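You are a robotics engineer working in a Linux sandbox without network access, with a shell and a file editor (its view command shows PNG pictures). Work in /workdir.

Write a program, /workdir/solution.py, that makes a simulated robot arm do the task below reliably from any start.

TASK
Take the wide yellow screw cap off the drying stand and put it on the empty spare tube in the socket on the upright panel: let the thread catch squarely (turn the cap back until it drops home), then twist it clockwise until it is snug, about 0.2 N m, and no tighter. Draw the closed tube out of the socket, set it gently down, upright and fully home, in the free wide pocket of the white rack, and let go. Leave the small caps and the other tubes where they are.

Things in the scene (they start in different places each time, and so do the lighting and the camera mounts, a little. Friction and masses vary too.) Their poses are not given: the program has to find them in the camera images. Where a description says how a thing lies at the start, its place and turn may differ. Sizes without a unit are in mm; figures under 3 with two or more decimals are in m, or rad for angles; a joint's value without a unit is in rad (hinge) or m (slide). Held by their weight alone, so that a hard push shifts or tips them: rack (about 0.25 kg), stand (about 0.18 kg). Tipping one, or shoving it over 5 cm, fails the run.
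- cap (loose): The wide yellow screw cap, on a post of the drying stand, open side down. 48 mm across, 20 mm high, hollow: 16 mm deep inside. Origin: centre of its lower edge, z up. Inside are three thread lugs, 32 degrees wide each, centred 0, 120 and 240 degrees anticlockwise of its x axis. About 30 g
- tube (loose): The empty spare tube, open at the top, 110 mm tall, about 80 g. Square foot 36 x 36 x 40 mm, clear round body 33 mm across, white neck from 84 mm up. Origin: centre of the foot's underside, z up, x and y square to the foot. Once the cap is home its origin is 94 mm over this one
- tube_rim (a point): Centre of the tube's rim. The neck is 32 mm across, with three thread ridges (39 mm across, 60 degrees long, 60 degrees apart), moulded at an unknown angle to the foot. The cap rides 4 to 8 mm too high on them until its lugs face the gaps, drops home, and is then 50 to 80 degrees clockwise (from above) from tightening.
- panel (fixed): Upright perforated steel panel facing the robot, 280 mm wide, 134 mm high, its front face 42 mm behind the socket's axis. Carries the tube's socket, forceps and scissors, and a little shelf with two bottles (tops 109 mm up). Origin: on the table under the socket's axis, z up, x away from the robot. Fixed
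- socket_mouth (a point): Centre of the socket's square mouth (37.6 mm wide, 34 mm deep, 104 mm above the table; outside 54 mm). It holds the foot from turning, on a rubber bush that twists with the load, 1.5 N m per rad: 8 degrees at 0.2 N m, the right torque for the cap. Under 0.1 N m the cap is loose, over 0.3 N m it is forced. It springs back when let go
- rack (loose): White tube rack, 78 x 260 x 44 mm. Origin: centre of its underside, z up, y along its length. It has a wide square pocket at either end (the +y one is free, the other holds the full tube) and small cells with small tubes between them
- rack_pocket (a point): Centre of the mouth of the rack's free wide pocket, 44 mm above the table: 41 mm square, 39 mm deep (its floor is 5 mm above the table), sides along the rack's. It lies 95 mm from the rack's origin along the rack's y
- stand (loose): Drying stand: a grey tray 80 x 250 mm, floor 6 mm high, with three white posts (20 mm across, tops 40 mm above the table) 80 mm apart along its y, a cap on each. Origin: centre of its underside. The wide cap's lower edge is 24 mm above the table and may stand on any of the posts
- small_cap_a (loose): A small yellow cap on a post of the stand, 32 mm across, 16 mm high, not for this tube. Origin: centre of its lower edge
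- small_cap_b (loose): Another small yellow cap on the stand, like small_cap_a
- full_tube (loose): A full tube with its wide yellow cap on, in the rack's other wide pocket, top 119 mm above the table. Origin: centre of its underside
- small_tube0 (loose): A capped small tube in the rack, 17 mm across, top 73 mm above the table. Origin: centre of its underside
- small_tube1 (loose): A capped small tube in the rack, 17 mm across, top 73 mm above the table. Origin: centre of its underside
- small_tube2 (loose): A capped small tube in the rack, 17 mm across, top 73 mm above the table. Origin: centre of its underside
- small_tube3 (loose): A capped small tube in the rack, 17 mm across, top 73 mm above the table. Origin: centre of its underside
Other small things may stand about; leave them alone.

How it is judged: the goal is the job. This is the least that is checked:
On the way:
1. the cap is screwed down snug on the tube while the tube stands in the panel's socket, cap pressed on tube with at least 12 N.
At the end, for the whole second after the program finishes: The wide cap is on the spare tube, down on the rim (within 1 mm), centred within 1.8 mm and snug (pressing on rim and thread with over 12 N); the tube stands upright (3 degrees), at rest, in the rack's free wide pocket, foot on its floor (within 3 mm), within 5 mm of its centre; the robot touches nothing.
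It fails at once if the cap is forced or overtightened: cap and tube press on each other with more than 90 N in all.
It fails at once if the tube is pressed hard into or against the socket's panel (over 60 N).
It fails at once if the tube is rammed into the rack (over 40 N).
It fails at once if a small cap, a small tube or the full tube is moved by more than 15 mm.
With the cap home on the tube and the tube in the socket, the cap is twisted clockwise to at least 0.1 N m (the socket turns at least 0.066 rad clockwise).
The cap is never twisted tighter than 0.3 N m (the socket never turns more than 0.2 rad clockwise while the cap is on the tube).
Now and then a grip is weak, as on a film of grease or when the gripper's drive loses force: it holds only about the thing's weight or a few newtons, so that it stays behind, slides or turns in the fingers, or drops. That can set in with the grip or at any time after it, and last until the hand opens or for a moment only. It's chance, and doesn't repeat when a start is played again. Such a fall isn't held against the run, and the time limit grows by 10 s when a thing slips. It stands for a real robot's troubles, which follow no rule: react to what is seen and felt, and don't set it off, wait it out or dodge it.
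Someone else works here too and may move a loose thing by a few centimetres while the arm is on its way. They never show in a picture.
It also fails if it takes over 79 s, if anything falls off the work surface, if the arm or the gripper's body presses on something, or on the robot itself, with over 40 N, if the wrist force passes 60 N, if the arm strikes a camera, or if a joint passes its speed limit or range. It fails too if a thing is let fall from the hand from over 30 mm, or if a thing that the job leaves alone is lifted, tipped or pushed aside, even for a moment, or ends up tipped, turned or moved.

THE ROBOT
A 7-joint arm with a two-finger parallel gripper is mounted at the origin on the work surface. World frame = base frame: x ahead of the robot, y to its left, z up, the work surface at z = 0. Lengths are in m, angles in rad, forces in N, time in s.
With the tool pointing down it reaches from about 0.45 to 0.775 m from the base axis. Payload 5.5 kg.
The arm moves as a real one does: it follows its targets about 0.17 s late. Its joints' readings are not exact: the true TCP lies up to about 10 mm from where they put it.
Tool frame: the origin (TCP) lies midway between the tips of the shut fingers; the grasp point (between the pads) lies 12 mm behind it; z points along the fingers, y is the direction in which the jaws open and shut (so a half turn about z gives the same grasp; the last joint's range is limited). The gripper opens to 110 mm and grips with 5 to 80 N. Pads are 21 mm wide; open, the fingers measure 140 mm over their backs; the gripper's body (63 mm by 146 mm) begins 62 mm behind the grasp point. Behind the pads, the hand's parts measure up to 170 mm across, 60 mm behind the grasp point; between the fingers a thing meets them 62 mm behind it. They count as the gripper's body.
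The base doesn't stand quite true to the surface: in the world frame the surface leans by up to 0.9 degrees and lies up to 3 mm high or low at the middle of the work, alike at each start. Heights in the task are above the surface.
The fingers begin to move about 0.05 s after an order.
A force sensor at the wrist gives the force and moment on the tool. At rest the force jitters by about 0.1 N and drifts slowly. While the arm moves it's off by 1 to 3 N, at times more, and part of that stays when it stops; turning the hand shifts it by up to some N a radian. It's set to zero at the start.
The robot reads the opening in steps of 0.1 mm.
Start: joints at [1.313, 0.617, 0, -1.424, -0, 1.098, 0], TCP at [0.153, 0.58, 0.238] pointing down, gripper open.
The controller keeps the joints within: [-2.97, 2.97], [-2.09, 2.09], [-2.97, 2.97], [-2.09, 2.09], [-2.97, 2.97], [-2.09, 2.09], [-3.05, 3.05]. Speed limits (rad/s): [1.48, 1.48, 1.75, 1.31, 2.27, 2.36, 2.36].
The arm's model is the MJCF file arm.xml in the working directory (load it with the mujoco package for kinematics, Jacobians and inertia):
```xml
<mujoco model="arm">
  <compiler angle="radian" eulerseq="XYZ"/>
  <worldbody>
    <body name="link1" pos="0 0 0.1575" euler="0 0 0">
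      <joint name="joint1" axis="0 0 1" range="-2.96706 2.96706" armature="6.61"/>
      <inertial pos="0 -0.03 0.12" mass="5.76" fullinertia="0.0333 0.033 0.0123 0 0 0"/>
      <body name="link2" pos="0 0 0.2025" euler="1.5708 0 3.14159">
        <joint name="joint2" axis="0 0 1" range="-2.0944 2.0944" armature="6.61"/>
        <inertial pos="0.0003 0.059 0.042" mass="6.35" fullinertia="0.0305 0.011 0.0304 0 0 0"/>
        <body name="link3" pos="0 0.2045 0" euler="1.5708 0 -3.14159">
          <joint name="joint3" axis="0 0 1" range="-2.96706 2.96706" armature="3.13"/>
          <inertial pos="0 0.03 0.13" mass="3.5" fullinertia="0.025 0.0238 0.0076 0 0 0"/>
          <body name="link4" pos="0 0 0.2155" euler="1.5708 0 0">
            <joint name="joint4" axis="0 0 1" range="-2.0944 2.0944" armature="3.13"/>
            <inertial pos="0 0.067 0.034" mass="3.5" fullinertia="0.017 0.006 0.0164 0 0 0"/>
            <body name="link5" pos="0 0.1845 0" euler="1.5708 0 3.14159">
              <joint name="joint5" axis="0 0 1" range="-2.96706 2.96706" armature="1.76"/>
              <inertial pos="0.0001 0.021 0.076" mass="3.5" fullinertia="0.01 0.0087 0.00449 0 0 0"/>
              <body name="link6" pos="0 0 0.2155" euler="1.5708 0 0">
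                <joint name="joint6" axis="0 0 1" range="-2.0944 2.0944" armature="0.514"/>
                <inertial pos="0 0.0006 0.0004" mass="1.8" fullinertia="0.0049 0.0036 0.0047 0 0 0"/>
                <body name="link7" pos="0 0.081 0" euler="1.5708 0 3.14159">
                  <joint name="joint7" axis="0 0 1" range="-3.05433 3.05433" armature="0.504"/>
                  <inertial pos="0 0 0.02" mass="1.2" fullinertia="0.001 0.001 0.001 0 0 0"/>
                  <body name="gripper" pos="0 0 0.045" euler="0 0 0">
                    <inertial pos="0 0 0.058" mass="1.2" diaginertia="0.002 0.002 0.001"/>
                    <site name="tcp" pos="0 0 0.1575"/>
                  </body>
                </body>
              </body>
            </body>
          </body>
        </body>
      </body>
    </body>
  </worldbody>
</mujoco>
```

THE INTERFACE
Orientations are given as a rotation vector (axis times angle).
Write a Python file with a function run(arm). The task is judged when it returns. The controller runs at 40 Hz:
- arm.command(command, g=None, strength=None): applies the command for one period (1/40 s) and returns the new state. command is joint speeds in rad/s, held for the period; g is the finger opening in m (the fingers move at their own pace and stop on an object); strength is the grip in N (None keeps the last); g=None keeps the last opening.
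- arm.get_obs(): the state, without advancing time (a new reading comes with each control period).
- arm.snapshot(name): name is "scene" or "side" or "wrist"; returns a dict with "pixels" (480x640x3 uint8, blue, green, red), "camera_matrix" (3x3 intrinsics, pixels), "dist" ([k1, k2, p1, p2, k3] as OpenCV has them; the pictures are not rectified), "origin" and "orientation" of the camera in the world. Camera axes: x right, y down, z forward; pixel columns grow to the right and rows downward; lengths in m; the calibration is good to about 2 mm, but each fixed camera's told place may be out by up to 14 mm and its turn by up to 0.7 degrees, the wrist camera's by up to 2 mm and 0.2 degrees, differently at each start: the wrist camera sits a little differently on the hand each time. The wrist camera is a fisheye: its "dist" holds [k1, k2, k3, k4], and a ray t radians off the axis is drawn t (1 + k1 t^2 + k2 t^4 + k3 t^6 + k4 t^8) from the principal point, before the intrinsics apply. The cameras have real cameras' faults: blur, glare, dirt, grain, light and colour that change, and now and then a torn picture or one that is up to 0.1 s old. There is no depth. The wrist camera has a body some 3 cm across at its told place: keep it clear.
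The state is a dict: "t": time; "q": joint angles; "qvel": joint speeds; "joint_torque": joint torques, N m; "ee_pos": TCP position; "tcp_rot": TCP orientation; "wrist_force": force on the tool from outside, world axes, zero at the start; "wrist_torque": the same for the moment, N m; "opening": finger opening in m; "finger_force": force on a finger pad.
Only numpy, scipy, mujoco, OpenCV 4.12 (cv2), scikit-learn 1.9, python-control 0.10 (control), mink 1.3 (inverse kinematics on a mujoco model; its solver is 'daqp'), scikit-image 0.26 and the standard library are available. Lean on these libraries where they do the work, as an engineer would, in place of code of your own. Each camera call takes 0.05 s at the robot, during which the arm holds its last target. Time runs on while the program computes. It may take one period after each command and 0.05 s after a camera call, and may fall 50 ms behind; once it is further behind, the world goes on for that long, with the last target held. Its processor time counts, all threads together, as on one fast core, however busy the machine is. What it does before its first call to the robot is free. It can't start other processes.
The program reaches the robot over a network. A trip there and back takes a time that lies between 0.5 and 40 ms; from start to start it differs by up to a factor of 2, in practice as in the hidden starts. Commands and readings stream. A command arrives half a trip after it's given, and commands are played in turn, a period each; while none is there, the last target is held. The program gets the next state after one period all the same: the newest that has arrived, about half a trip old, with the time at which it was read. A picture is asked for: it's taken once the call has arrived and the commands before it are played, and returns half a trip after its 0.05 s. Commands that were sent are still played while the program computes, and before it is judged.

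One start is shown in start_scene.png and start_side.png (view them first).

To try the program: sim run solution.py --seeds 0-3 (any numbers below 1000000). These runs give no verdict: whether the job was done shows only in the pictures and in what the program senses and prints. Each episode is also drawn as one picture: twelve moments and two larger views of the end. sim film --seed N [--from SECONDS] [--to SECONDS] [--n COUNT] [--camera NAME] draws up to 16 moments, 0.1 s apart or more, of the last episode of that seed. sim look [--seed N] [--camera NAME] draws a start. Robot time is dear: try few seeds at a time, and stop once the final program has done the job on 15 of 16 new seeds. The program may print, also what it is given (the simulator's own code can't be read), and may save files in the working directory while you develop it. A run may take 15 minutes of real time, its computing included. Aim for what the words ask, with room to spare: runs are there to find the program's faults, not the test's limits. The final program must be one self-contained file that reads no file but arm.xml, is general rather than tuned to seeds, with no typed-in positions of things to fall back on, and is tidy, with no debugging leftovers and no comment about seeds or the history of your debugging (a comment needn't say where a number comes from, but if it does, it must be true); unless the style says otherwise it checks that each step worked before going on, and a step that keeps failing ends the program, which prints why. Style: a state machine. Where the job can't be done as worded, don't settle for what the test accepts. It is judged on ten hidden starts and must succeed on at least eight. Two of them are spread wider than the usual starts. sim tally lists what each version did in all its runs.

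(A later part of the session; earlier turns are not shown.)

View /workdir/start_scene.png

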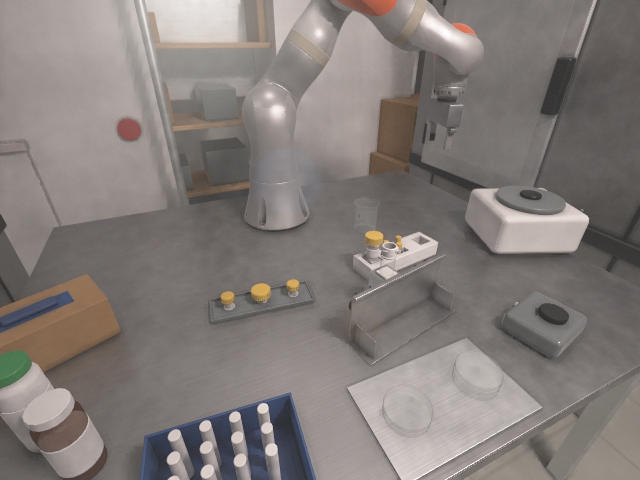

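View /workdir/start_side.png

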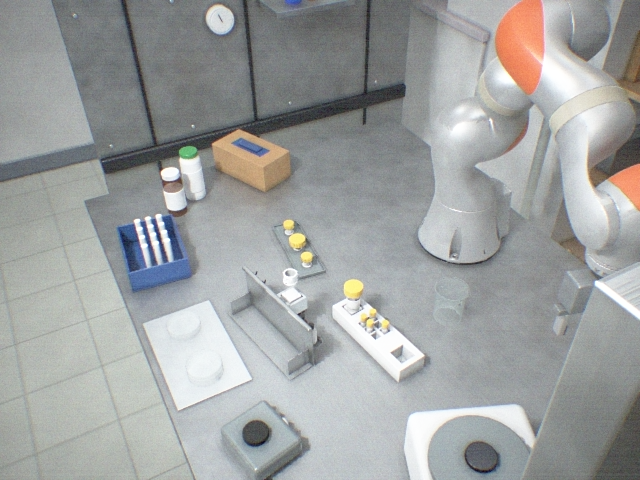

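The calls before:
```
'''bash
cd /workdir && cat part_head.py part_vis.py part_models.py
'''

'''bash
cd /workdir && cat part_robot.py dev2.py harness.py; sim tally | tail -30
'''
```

```text
"""Screws the wide yellow cap onto the spare tube and stands the closed tube in the rack.

Things are found by fitting edge models to wrist pictures; contacts are made under force
control. The job is a state machine (class Job): each state checks its own result and names
the next one, and a state that is entered too often ends the program with the reason.
"""
from collections import Counter
from itertools import chain
from typing import NamedTuple

import cv2
import mujoco
import numpy as np
from scipy.interpolate import CubicSpline
from scipy.optimize import least_squares
from scipy.spatial.transform import Rotation as Rot

MM = 1e-3
DEG = np.pi / 180
UP = np.array([0.0, 0.0, 1.0])


class Trouble(Exception):
    """A step that cannot go on; its text is the reason."""


class Dropped(Exception):
    """The held thing has left the fingers."""


def rot_z(angle):
    c, s = np.cos(angle), np.sin(angle)
    return np.array([[c, -s, 0], [s, c, 0], [0, 0, 1.0]])


def azimuth(p):
    return np.arctan2(p[1], p[0])


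# ---------------------------------------------------------------- pictures

GREY, YELLOW = 0, 1
HAND_ROW = 405          # the gripper's body fills the wrist picture below this row, and a bit more at the sides


def sample(image, uv):
    """Bilinear samples of an image at pixel positions of shape (..., 2)."""
    flat = uv.reshape(len(uv), -1, 2).astype(np.float32)
    out = cv2.remap(image, flat, None, cv2.INTER_LINEAR, borderMode=cv2.BORDER_REPLICATE)
    return out.reshape(uv.shape[:-1])


def hidden(points, eye, cylinders):
    """Which points lie behind an upright cylinder (x, y, radius, bottom, top)."""
    out = np.zeros(len(points), bool)
    ray = eye - points
    for x, y, radius, bottom, top in cylinders:
        rel = points[:, :2] - (x, y)
        low = np.maximum((bottom - points[:, 2]) / ray[:, 2], 0)
        high = (top - points[:, 2]) / ray[:, 2]
        s = -np.sum(rel * ray[:, :2], 1) / (np.sum(ray[:, :2] ** 2, 1) + 1e-12)
        near = rel + np.clip(s, low, high)[:, None] * ray[:, :2]
        out |= (high > low + 1e-4) & (np.hypot(*near.T) < radius)
    return out


class View:
    """A wrist picture, where it was taken from, and what the hand hides in it."""

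    def __init__(self, shot, tcp, blockers, mount):
        self.K, self.dist = np.array(shot["camera_matrix"]), np.array(shot["dist"])
        self.R = Rot.from_rotvec(shot["orientation"]).as_matrix()
        self.tcp = tcp
        self.told_eye = np.array(shot["origin"])
        self.mount = mount
        self.blockers = blockers
        self.pixels = shot["pixels"]
        blue, green, red = cv2.split(cv2.GaussianBlur(self.pixels.astype(np.float32), (0, 0), 0.7))
        grey = np.log((blue + green + red) / 3 + 12)
        for colour in (blue, red):      # most of what is in sight is grey
            colour *= np.median((green[:HAND_ROW:8, ::8] + 1) / (colour[:HAND_ROW:8, ::8] + 1))
        # Colour differences survive a veil of glare; the second term shuts out orange and brown.
        red, green = red - blue, green - blue
        yellow = np.clip(np.minimum(np.minimum(red, green), cv2.blur(5 * green - 2.6 * red, (3, 3))), 0, None)
        self.saturation = yellow / (yellow + blue + 10)
        nearby = cv2.blur(cv2.dilate(yellow, np.ones((15, 15))), (15, 15))
        self.channels = grey, 0.6 * yellow / (nearby + 12)
        self.faintest_edge = max(0.02, 3 * np.median(np.abs(np.diff(grey[:HAND_ROW:4]))))   # more, if grainy

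    @property
    def eye(self):
        return self.told_eye + self.tcp.R @ self.mount

    def project(self, points):
        c = (points - self.eye) @ self.R
        r = np.hypot(c[..., 0], c[..., 1]) + 1e-12
        t = np.arctan2(r, c[..., 2])
        scale = t * np.polyval([*self.dist[::-1], 1], t * t) / r
        return c[..., :2] * scale[..., None] * np.diag(self.K)[:2] + self.K[:2, 2]

    def rays(self, uv):
        xy = cv2.fisheye.undistortPoints(np.array(uv, float).reshape(-1, 1, 2), self.K, self.dist)
        rays = np.c_[xy[:, 0], np.ones(len(xy))] @ self.R.T
        return rays / np.linalg.norm(rays, axis=1, keepdims=True)

    def on_plane(self, uv, z):
        rays = self.rays(uv)
        return self.eye + rays * ((z - self.eye[2]) / rays[:, 2:])

    def in_frame(self, uv):
        off_centre = np.abs(uv[..., 0] / self.K[0, 2] - 1)
        return (off_centre < 0.98) & (uv[..., 1] > 6) & (uv[..., 1] < HAND_ROW - 30 * off_centre ** 2)

    def sees(self, points):
        return self.in_frame(self.project(points)) & ~hidden(points, self.eye, self.blockers)


# ------------------------------------------------------------- edge models

class Model:
    """Short level edge pieces of a thing; sizes are given in mm.

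    sign: +1 if the picture is brighter on the outer side, -1 if darker, 0 if either.
    side: +1 if it shows only when facing the camera, -1 only when facing away, 0 always.
    """

    def __init__(self, roughness=0.0):
        self.roughness = roughness * MM     # how far a true edge may stray from the model's
        self.rows = np.zeros((0, 11))
        self.blockers = []

    def _add(self, xy, z, normals, length, sign=0, side=0, channel=GREY, weight=1.0):
        rest = np.tile([0, length * MM, sign, side, channel, weight], (len(xy), 1))
        self.rows = np.r_[self.rows, np.c_[xy * MM, np.full(len(xy), z * MM), normals, rest]]
        self.points, self.normals = self.rows[:, :3], self.rows[:, 3:6]
        self.length, self.sign, self.side, self.channel, self.weight = self.rows[:, 6:].T
        return self

    def box(self, x, y, z, dx, dy, piece, **look):
        for normal, depth, width in (((1, 0), dx, dy), ((-1, 0), dx, dy), ((0, 1), dy, dx), ((0, -1), dy, dx)):
            n = max(1, round(width / piece))
            along = ((np.arange(n) + 0.5) / n - 0.5) * width * (1 - 0.4 / n)
            xy = (x, y) + np.multiply(normal, depth / 2) + np.outer(along, normal[::-1])
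            self._add(xy, z, np.tile(normal, (n, 1)), width / n * 0.8, **look)
        return self

    def circle(self, x, y, z, across, n, **look):
        a = np.arange(n) * 2 * np.pi / n
        normals = np.c_[np.cos(a), np.sin(a)]
        return self._add((x, y) + normals * across / 2, z, normals, np.pi * across / n, **look)

    def blocker(self, *cylinder):
        self.blockers.append(np.multiply(cylinder, MM))
        return self

    def visible(self, view, pose):
        eye = (view.eye - pose.p) @ pose.R
        facing = np.sum((eye - self.points) * self.normals, 1)
        return (self.side * facing >= 0) & ~hidden(self.points, eye, self.blockers) & view.sees(pose(self.points))


class Pose:
    def __init__(self, p, R):
        self.p, self.R = np.array(p, float), R

    def __call__(self, points):
        return np.asarray(points) @ self.R.T + self.p

    def __matmul__(self, other):
        return Pose(self(other.p), self.R @ other.R)

    def inv(self):
        return Pose(-self.p @ self.R, self.R.T)

    def nudged(self, d):
        """Shifted by d[:3] and turned about its origin by the rotation vector d[3:6]."""
        return Pose(self.p + d[:3], cv2.Rodrigues(np.array(d[3:6], float))[0] @ self.R)

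    @property
    def yaw(self):
        return np.arctan2(-self.R[0, 1], self.R[1, 1])


class Fit(NamedTuple):
    pose: Pose
    agree: float        # the share of the visible model edges that were found in the picture
    merit: float        # the weight of those edges, less a penalty for the ones that are missing


def search(view, model, centre, reach, yaws, count, cell=2.5 * MM):
    """The likeliest upright poses of a model around `centre`, by matching edge directions from above."""
    n = int(reach / cell)
    layers = []
    for z, channel in set(zip(model.points[:, 2], model.channel)):
        members = np.flatnonzero((model.points[:, 2] == z) & (model.channel == channel))
        pad = int(np.hypot(*model.points[members, :2].T).max() / cell) + 2
        axis = np.arange(-n - pad, n + pad + 1) * cell
        grid = np.stack([*np.meshgrid(axis, axis), np.full((len(axis),) * 2, z)], -1) + centre
        uv = view.project(grid)
        blur = 0.4 * cell * view.K[0, 0] / (view.eye[2] - centre[2] - z)
        top = sample(cv2.GaussianBlur(view.channels[int(channel)], (0, 0), blur), uv)
        g = (cv2.Sobel(top, cv2.CV_32F, 1, 0) + 1j * cv2.Sobel(top, cv2.CV_32F, 0, 1)) / 8
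        g *= view.in_frame(uv)
        g /= np.sqrt(np.abs(g) ** 2 + (0.03, 0.06)[int(channel)] ** 2)
        fields = [cv2.GaussianBlur(part.astype(np.float32), (0, 0), 0.7)
                  for part in (g.real, g.imag, (g * g).real, (g * g).imag)]
        layers.append((members, pad, fields))
    scores = []
    for yaw in yaws:
        R = rot_z(yaw)
        cells = np.rint(model.points @ R.T / cell).astype(int)
        angles = np.arctan2(model.normals[:, 1], model.normals[:, 0]) + yaw
        score = np.zeros((2 * n + 1,) * 2, np.float32)
        for members, pad, fields in layers:
            for i in members:
                col, row = cells[i, :2] + pad
                window = np.s_[row:row + 2 * n + 1, col:col + 2 * n + 1]
                k, a, w = (0, angles[i], model.sign[i]) if model.channel[i] == YELLOW else (2, 2 * angles[i], 1)
                w *= model.weight[i]
                score += cv2.addWeighted(fields[k][window], w * np.cos(a), fields[k + 1][window], w * np.sin(a), 0)
        scores.append(score)
    best, which = np.max(scores, 0), np.argmax(scores, 0)
    poses = []
    for _ in range(count):
        col, row = cv2.minMaxLoc(best)[3]
        poses.append(Pose(centre + np.array([col - n, row - n, 0]) * cell, rot_z(yaws[which[row, col]])))
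        cv2.circle(best, (col, row), 3, -1e9, -1)
    return poses


def match_edges(view, model, pose, reach):
    """For each visible edge piece, the best picture edge within `reach` pixels across it."""
    index = np.flatnonzero(model.visible(view, pose))
    if len(index) == 0:
        return index, np.zeros((0, 2)), np.zeros((0, 2)), np.zeros(0)
    points, normals = model.points[index], model.normals[index]
    tangents = np.cross([0, 0, 1], normals) * model.length[index, None]
    along = view.project(pose(points[:, None] + np.linspace(-0.4, 0.4, 5)[:, None] * tangents[:, None]))
    normal = (along[:, -1] - along[:, 0]) @ [[0, -1], [1, 0]]
    outward = view.project(pose(points + normals * MM)) - along[:, 2]
    normal *= (np.sign(np.sum(normal * outward, 1)) / np.linalg.norm(normal, axis=1))[:, None]
    steps = np.arange(-reach - 1, reach + 1.1, 0.5)
    uv = along[:, :, None] + steps[:, None] * normal[:, None, None]
    profile = np.where(model.channel[index, None] == GREY, *(sample(c, uv).mean(1) for c in view.channels))
    slope, steps = profile[:, 2:] - profile[:, :-2], steps[1:-1]
    sign = model.sign[index, None]
    slope = np.where(sign == 0, np.abs(slope), np.maximum(slope * sign, 0))
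    before, mid, after, steps = slope[:, :-2], slope[:, 1:-1], slope[:, 2:], steps[1:-1]

    # The pieces of each level first vote on a common shift; each then takes its edge near that.
    shifts = np.stack(np.meshgrid(steps, steps), -1).reshape(-1, 2)
    shifts = shifts[np.hypot(*shifts.T) <= reach]
    across = normal @ shifts.T
    votes = np.take_along_axis(mid / (mid + 2 * view.faintest_edge), np.rint(2 * (across + reach)).astype(int), 1)
    votes *= 1 - 0.15 * np.sum(shifts ** 2, 1) / reach ** 2
    expected = np.zeros(len(index))
    for z in set(points[:, 2]):
        level = points[:, 2] == z
        expected[level] = across[level, votes[level].sum(0).argmax()]
    nearness = np.exp(-((steps - expected[:, None]) / max(1.5, reach / 2.5)) ** 2)
    merit = np.sqrt(mid) * ((mid >= before) & (mid > after)) * nearness
    k = np.arange(len(index)), merit.argmax(1)
    shift = steps[k[1]] + 0.25 * np.clip((after[k] - before[k]) / (2 * mid[k] - before[k] - after[k] + 1e-9), -1, 1)
    strength = (merit[k] > 0) * mid[k] ** 2 / (mid[k] ** 2 + view.faintest_edge ** 2)
    return index, along[:, 2] + shift[:, None] * normal, normal, strength


def refine(views, model, guess, spread, reaches=(6, 4, 2.5, 2), mount_spread=None):
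    """Fits a model's pose to the edges in some views; returns a Fit.

    spread: how far the pose may plausibly be from the guess (x, y, z and three turns).
    With mount_spread, the camera's offset on the hand, shared by the views, is fitted too.
    """
    mount = views[0].mount
    start = mount.copy()
    scale = np.r_[spread, [] if mount_spread is None else mount_spread]

    def errors(x):
        if mount_spread is not None:
            mount[:2] = start[:2] + (x * scale)[6:]
        pose = guess.nudged(x * scale)
        return np.concatenate([np.sum((view.project(pose(model.points[index])) - uv) * normal, 1)
                               for view, (index, uv, normal, _) in zip(views, matches)])

    def residuals(x):
        e = errors(x) / (0.25 * reach)
        return np.r_[np.sqrt(weights * np.log1p(e * e)) * np.sign(e), x]

    x = np.zeros(len(scale))
    for reach in reaches:
        matches = [match_edges(view, model, guess.nudged(x * scale), reach) for view in views]
        share = np.concatenate([model.weight[m[0]] for m in matches])
        if len(share) < 6:
            return Fit(guess, 0.0, -np.inf)
        weights = share * np.concatenate([m[3] for m in matches])
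        x = least_squares(residuals, x, method="lm", ftol=1e-3, xtol=1e-3, max_nfev=120).x
    tolerance = max(1.0, model.roughness * views[0].K[0, 0] / np.linalg.norm(guess.p - views[0].eye))
    support = np.sum(weights * (np.abs(errors(x)) < tolerance))
    return Fit(guess.nudged(x * scale), support / share.sum(), support - 0.5 * (share.sum() - support))


def cap_model():
    """The wide cap's outline; origin at its lower edge. Its ribs make it look 46 mm across."""
    look = dict(sign=-1, channel=YELLOW)
    return Model(0.8).circle(0, 0, 20, 46, 32, side=-1, **look).circle(0, 0, 0, 46, 32, side=1, **look)


def panel_model():
    """The open tube, its socket (with a chamfered mouth) and the panel's top bar; origin at the rim."""
    model = Model().circle(0, 0, 0, 32, 20, sign=-1).circle(0, 0, 0, 26, 16, sign=1).blocker(0, 0, 19, -26, -1)
    model.box(0, 0, -76, 54, 54, 9).box(0, 0, -76, 39.6, 39.6, 8, sign=1)
    return model.box(47, 0, -46, 10, 280, 20, weight=0.5)


def rack_model():
    """The rack's top and the full tube's cap; origin at the mouth of the free pocket."""
    model = Model().box(0, 0, 0, 41.6, 41.6, 6, sign=1, weight=1.5).box(0, -95, 0, 78, 260, 16, weight=0.7)
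    for x in (-14, 14):
        for y in (-81, -105, -129):
            model.box(x, y, 0, 19.5, 19.5, 10, sign=1, weight=0.3)
    model.box(0, -190, 0, 41.6, 41.6, 14, sign=1, weight=0.5).blocker(0, -190, 24, 45, 74)
    return model.circle(0, -190, 75, 47, 16, sign=-1, side=-1, channel=YELLOW, weight=0.5)


CAP, PANEL, RACK = cap_model(), panel_model(), rack_model()
FIXED = [1e-4] * 3


def yellow_patches(view, saturations=(0.24, 0.13, 0.07)):
    """Outline, area and centre, in pixels, of each yellow patch; paler ones, as in glare, come later."""
    for saturation in saturations:
        mask = cv2.morphologyEx(np.uint8(view.saturation[:HAND_ROW + 10] > saturation), cv2.MORPH_OPEN, np.ones((5, 5)))
        for outline in cv2.findContours(mask, cv2.RETR_EXTERNAL, cv2.CHAIN_APPROX_NONE)[0]:
            m = cv2.moments(outline)
            if m["m00"] > 100:
                yield outline[:, 0], m["m00"] + len(outline) / 2, np.array([m["m10"], m["m01"]]) / m["m00"]


def find_caps(view, table):
    """The level wide caps in a view, as poses of their lower edges."""
    caps = []
    for _, area, centre in yellow_patches(view):
        ray = view.rays(centre)[0]
        if any(np.linalg.norm(np.cross(cap.p + 0.01 * UP - view.eye, ray)) < 0.02 for cap in caps):
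            continue
        guesses = []
        for wall in (0.020, 0.008):     # glare may pale the wall, so that little of it is in the patch
            outline = np.pi * 0.023 ** 2 * abs(ray[2]) + 0.046 * wall * np.hypot(*ray[:2])
            middle = view.eye + ray * view.K[0, 0] * np.sqrt(outline / area)
            guesses.append(Pose(middle - (0.020 - wall / 2) * UP, table.R))
        if -0.07 < table.inv()(guesses[0].p)[2] < 0.21:
            cap, agree, _ = best_fit(view, CAP, guesses, [0.02, 0.02, 0.03, *FIXED])
            if agree > 0.55 and CAP.visible(view, cap).mean() > 0.3:
                caps.append(cap)
    return caps


def find_lying_cap(view, table):
    """A wide cap on its side on the table, or None: its pose with the origin at its middle and z along its axis."""
    directions = CAP.normals[:32, :2].T
    hull = CAP.points - (0, 0, 0.010)

    def pose(x):
        return table @ Pose(x[:3], rot_z(x[3]) @ Rot.from_rotvec((0, np.pi / 2, 0)).as_matrix())

    def misfit(x, extents):
        return np.r_[np.max(view.project(pose(x)(hull)) @ directions, 0) - extents, (x[2] - 0.024) / MM]

    for outline, area, centre in yellow_patches(view):
        middle = view.on_plane(centre, table.p[2] + 0.024)[0]
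        pixel = np.linalg.norm(middle - view.eye) / view.K[0, 0]
        if 7e-4 < area * pixel ** 2 < 24e-4:
            fits = [least_squares(misfit, np.r_[table.inv()(middle), heading], x_scale=(MM, MM, MM, 0.05),
                                  args=(np.max(outline @ directions, 0),), max_nfev=12)
                    for heading in np.arange(4) * np.pi / 4]
            fit = min(fits, key=lambda fit: fit.cost)
            if np.sqrt(np.mean(fit.fun ** 2)) * pixel < 1.2 * MM:
                return pose(fit.x)
    return None


def looks_hollow(view, face):
    """Whether a face of the cap (centred on `face`, across its z) is the open one; the closed one is smooth."""
    spokes = CAP.normals[:32, None] * np.arange(4, 20, 2.5)[:, None] * MM
    return np.abs(np.diff(sample(view.channels[GREY], view.project(face(spokes))), 2)).mean() > 0.055


def best_fit(view, model, guesses, spread):
    return max((refine([view], model, guess, spread) for guess in guesses), key=lambda fit: fit.merit)


def find_panel(view):
    """The best fit of the panel, taken as about upright, in a view from high up."""
    guesses = search(view, PANEL, rot_z(azimuth(view.tcp.p) / 2) @ (0.58, 0, RIM_HEIGHT), 0.2,
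                     np.arange(-42, 43, 3) * DEG, 5)
    return best_fit(view, PANEL, guesses, [0.005, 0.005, 0.005, 0.004, 0.004, 0.05])


def measure_panel(views, rough):
    """The panel's pose from close views, along with the camera's offset on the hand, which they share.

    The socket's parallel edges invite near misses, so the fit is begun from several places.
    """
    mount, fits = views[0].mount, []
    guesses = search(views[1], PANEL, rough.p, 0.015, rough.yaw + np.arange(-3, 4) * DEG, 3, MM)
    guesses += [Pose(rough.p + rise * UP, rot_z(rough.yaw)) for rise in (-0.007, 0, 0.007)]
    for guess in guesses:
        mount[:] = 0
        upright = refine(views, PANEL, guess, [0.005, 0.005, 0.005, 0.002, 0.002, 0.03], (8, 5)).pose
        fit = refine(views, PANEL, upright, [0.003, 0.003, 0.003, 0.01, 0.01, 0.02], (4, 3, 2, 2), [0.0015] * 2)
        fits.append((fit, mount.copy()))
    fit, mount[:] = max(fits, key=lambda entry: entry[0].merit)
    measure_panel.fits = fits  # DEV
    return fit
```

```text
# ------------------------------------------------------------------- robot

DT = 1 / 40
Q_LIMIT = np.array([2.97, 2.09, 2.97, 2.09, 2.97, 2.09, 3.05]) - 0.02
QD_LIMIT = np.array([1.48, 1.48, 1.75, 1.31, 2.27, 2.36, 2.36])
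IK_JOINTS = [0, 1, 3, 4, 5, 6]      # the third joint stays at zero, which keeps the elbow up
SENSOR_TO_TCP = 0.1575              # the force sensor sits at the flange
UPRIGHT = np.zeros(3)
JAW_OPEN = 0.072
GRIP = 40                           # N
BEARING = 2.5                       # N with which a held thing is kept down on its seat


class Robot:
    """Moves the hand and reads the senses.

    The hand's target is a place p, a yaw about the table's normal and a tip away from that normal
    (a rotation vector, mostly zero).
    """

    def __init__(self, arm):
        self.model = mujoco.MjModel.from_xml_path("arm.xml")
        self.data = mujoco.MjData(self.model)
        self.arm = arm
        self.obs = arm.get_obs()
        self.q = np.array(self.obs["q"])
        self.p = np.array(self.obs["ee_pos"])
        self.yaw = self.q[0] - self.q[6]
        self.tip = UPRIGHT
        self.lean = np.eye(3)           # the table's lean
        self.mount = np.zeros(3)        # the wrist camera's offset from its told place
        self.tcp_from_camera = None
        self.opening = 0.11
        self.holding = False
        self.weakened = False           # the finger force has sagged at some time in this grip
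        self.zero = np.zeros(6)         # the force sensor's reading without contact ...
        self.side_drift = np.zeros(3)   # ... a part of which turns with the hand
        self.twist_drift = 0.0          # ... and its twist per radian of yaw

    def orientation(self, yaw, tip=None):
        return self.lean @ cv2.Rodrigues(self.tip if tip is None else tip)[0] @ rot_z(yaw) @ np.diag([-1.0, 1, -1])

    def ik(self, p, R, q):
        """Joint angles near q for a TCP pose, or None if there are none within the limits."""
        q, jacobian = q.copy(), np.zeros((6, 7))
        for _ in range(30):
            self.data.qpos[:] = q
            mujoco.mj_kinematics(self.model, self.data)
            turn = Rot.from_matrix(R @ self.data.site_xmat[0].reshape(3, 3).T).as_rotvec()
            error = np.r_[p - self.data.site_xpos[0], turn]
            if np.abs(error).max() < 1e-6:
                return q if np.all(np.abs(q) < Q_LIMIT) else None
            mujoco.mj_comPos(self.model, self.data)
            mujoco.mj_jacSite(self.model, self.data, jacobian[:3], jacobian[3:], 0)
            change = np.linalg.lstsq(jacobian[:, IK_JOINTS], error, rcond=1e-4)[0]
            q[IK_JOINTS] += change * min(1, 0.4 / np.abs(change).max())
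        return None

    def reaches(self, p, yaw, tip):
        seed = self.q.copy()
        seed[[0, 4, 6]] = azimuth(p), 0, azimuth(p) - yaw
        return self.ik(p, self.orientation(yaw, tip), seed) is not None

    @property
    def tcp(self):
        return Pose(self.obs["ee_pos"], Rot.from_rotvec(self.obs["tcp_rot"]).as_matrix())

    @property
    def true_yaw(self):
        """The yaw the hand has got to; self.yaw is the one it is heading for."""
        return self.yaw - Rot.from_matrix(self.orientation(self.yaw).T @ self.tcp.R).as_rotvec()[2]

    def step(self, q):
        speed = (q - self.q) / DT
        speed /= max(1, np.max(np.abs(speed) / (0.9 * QD_LIMIT)))
        self.q = self.q + speed * DT
        self.obs = self.arm.command(speed, g=self.opening, strength=GRIP)
        if self.holding:
            self.weakened |= self.obs["finger_force"] < GRIP / 2
            if self.obs["opening"] < 0.042:
                self.holding = False
                raise Dropped

    def servo(self, p, yaw):
        q = self.ik(p, self.orientation(yaw), self.q)
        if q is None:
            raise Trouble("the arm is at the end of its reach")
        self.p, self.yaw = np.array(p), yaw
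        self.step(q)

    def wait(self, seconds):
        for _ in range(round(seconds / DT)):
            self.step(self.q)

    def move(self, p, yaw=None, tip=None, speed=0.5):
        """A smooth move, straight in radius, azimuth and height; yaw and tip are kept unless given."""
        start = np.r_[np.hypot(*self.p[:2]), azimuth(self.p), self.p[2], self.yaw, self.tip]
        goal = np.r_[np.hypot(*p[:2]), azimuth(p), p[2], self.yaw if yaw is None else yaw,
                     self.tip if tip is None else tip]

        def target(s):
            x = start + s * (goal - start)
            return rot_z(x[1]) @ (x[0], 0, x[2]), x[3], x[4:]

        knots, path = np.linspace(0, 1, 12), [self.q]
        for place, *turn in map(target, knots[1:]):
            path.append(self.ik(place, self.orientation(*turn), path[-1]))
            if path[-1] is None:
                raise Trouble(f"there is no way to {np.round(p, 3)} within the arm's reach")
        spline = CubicSpline(knots, path)
        length = np.linalg.norm(p - self.p)
        duration = max(np.pi / 2 * np.max(np.abs(spline(knots, 1)) / (0.8 * QD_LIMIT)),
                       np.pi / 2 * length / speed, np.sqrt(2.5 * length), 0.2)
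        for s in (1 - np.cos(np.linspace(0, np.pi, int(duration / DT) + 2)[1:])) / 2:
            self.p, self.yaw, self.tip = target(s)
            self.step(spline(s))

    def settle(self):
        """Waits until the arm has caught up with its target."""
        for _ in range(24):
            if np.abs(self.obs["q"] - self.q).max() < 6e-4:
                break
            self.step(self.q)

    @property
    def up(self):
        return self.lean[:, 2]

    def raw_wrench(self):
        return np.r_[self.obs["wrist_force"], self.obs["wrist_torque"]]

    def wrench(self):
        """Force and moment from contacts since the last tare."""
        drift = np.r_[rot_z(self.true_yaw) @ self.side_drift, 0, 0, self.twist_drift * self.true_yaw]
        return self.raw_wrench() - drift - self.zero

    def mean_wrench(self, periods=6):
        readings = []
        for _ in range(periods):
            self.step(self.q)
            readings.append(self.wrench())
        return np.mean(readings, 0)

    def tare(self):
        self.settle()
        self.zero = self.zero + self.mean_wrench()

    def learn_drift(self, yaws, wrenches):
        """Fits how the sensor's zero shifts with yaw, from readings without contact."""
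        self.twist_drift = np.polyfit(yaws, wrenches[:, 5], 1)[0]
        side = np.polyfit(np.exp(1j * yaws), wrenches[:, 0] + 1j * wrenches[:, 1], 1)[0]
        self.side_drift = np.array([side.real, side.imag, 0])

    def give_way(self, force):
        """One period's sideways step that relieves a side load."""
        side = force[:3] - self.up * (force[:3] @ self.up)
        size = np.linalg.norm(side) + 1e-9
        return side / size * min(max(size - 1.5, 0) * 0.5 * MM, 4 * MM) * DT

    def press(self, load, yaw):
        """One period of bearing down with `load` newtons while heading for a yaw."""
        force = self.wrench()
        rise = np.clip((force[2] - load) * 0.3 * MM, -3 * MM, 5 * MM) * DT
        self.servo(self.p + rise * self.up + self.give_way(force), yaw)

    def lower(self, lowest, speed=8 * MM, touch=1.8):
        """Lowers the hand until it touches (True) or the TCP has sunk to the height `lowest` (False)."""
        while (force := self.wrench())[2] < touch:
            if self.tcp.p[2] < lowest:
                return False
            self.servo(self.p - speed * DT * self.up + self.give_way(force), self.yaw)
        self.servo(self.p + self.up * (self.tcp.p[2] - self.p[2] - 0.2 * MM), self.yaw)   # undo the target's lead
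        self.wait(0.25)
        for _ in range(6):
            self.press(BEARING, self.yaw)
        return True

    def grip(self):
        """Closes the fingers; True if they have stopped on something as wide as the cap."""
        self.opening = 0.03
        self.wait(0.45)
        self.holding = 0.044 < self.obs["opening"] < 0.052
        self.weakened = self.obs["finger_force"] < GRIP / 2
        return self.holding

    def release(self):
        self.holding = False
        self.opening = JAW_OPEN
        self.wait(0.35)

    def look(self, settle=True):
        """A wrist view; only things held in the hand can be measured without settling."""
        if settle:
            self.settle()
            self.wait(0.1)              # a picture may be this old
        shot = self.arm.snapshot("wrist")
        self.obs = self.arm.get_obs()
        camera = Pose(shot["origin"], Rot.from_rotvec(shot["orientation"]).as_matrix())
        if self.tcp_from_camera is None:
            self.tcp_from_camera = camera.inv() @ self.tcp
        tcp, reach = camera @ self.tcp_from_camera, self.obs["opening"] / 2 + 0.008
        fingers = [(*tcp((x, y, 0))[:2], 0.0105, tcp.p[2] - 0.001, tcp.p[2] + 0.08)
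                   for x in (-0.005, 0.005) for y in (-reach, reach)]
        return View(shot, tcp, fingers, self.mount)


import pickle,glob,time,cv2,numpy as np
from mont import mont
import dev
from dev import load,plot,draw,top,ps
from solution import *
def mkview(s,mount=None):
    o=s['obs'];tcp=Pose(s['origin'],Rot.from_rotvec(s['orientation']).as_matrix())@Pose([-.08025,.00582,-.13792],Rot.from_rotvec([-0.2451,0.2455,-1.558]).as_matrix()).inv();reach=o['opening']/2+.008
    f=[(*tcp((x,y,0))[:2],.0105,tcp.p[2]-.001,tcp.p[2]+.08) for x in(-.005,.005) for y in(-reach,reach)]
    return View(s,tcp,f,np.zeros(3) if mount is None else np.array(mount))
LEAN=Rot.from_rotvec([0,-1.15*DEG,0]).as_matrix()

import pickle as _pk, time as _tm, traceback as _tb
_run=run
class _Proxy:
    def __init__(s,arm): s.arm=arm; s.log=[]; s.shots=[]
    def command(s,c,g=None,strength=None):
        if '_fault' in globals(): g,strength=_fault(s,g,strength)
        o=s.arm.command(c,g=g,strength=strength); s.log.append((np.array(c),g,o)); return o
    def get_obs(s): return s.arm.get_obs()
    def snapshot(s,n):
        x=s.arm.snapshot(n); s.shots.append(dict(x,obs=s.arm.get_obs(),name=n)); return x
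def run(arm):
    np.set_printoptions(precision=4,suppress=True,linewidth=170)
    p=_Proxy(arm); name='d/r%d%d.pkl'%(_tm.time()%1e5,hash(arm.get_obs()['qvel'].tobytes())%900+100); print('LOG',name)
    try: _run(p)
    except Exception: print(_tb.format_exc())
    finally: _pk.dump((p.shots,p.log),open(name,'wb'))
version 1, p0.py: 1 runs, on seeds 0; peak wrist force 2 N, highest fall 0 mm, largest shift of a thing to be left alone 0 mm
version 2, p1.py: 6 runs, on seeds 0-5; peak wrist force 5 N, highest fall 0 mm, largest shift of a thing to be left alone 0 mm
version 3, try.py: 2 runs, on seeds 0-1; peak wrist force 14 N, highest fall 0 mm, largest shift of a thing to be left alone 0 mm
version 4, try.py: 4 runs, on seeds 0-3; peak wrist force 15 N, highest fall 4 mm, largest shift of a thing to be left alone 0 mm
version 5, try.py: 8 runs, on seeds 4-11; peak wrist force 13 N, highest fall 10 mm, largest shift of a thing to be left alone 0 mm
version 6, try.py: 8 runs, on seeds 12-19; peak wrist force 20 N, highest fall 3 mm, largest shift of a thing to be left alone 0 mm
version 7, try.py: 4 runs, on seeds 15-18; peak wrist force 15 N, highest fall 3 mm, largest shift of a thing to be left alone 0 mm
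version 8, try.py: 6 runs, on seeds 20-25; peak wrist force 63 N, highest fall 123 mm, largest shift of a thing to be left alone 1 mm
version 9, try.py: 4 runs, on seeds 20,22,24-25; peak wrist force 14 N, highest fall 82 mm, largest shift of a thing to be left alone 2 mm
version 10, try.py: 4 runs, on seeds 20,22,26-27; peak wrist force 12 N, highest fall 125 mm, largest shift of a thing to be left alone 2 mm
version 11, try.py: 4 runs, on seeds 28-31; peak wrist force 13 N, highest fall 4 mm, largest shift of a thing to be left alone 0 mm
The program as it stands hasn't run.
```

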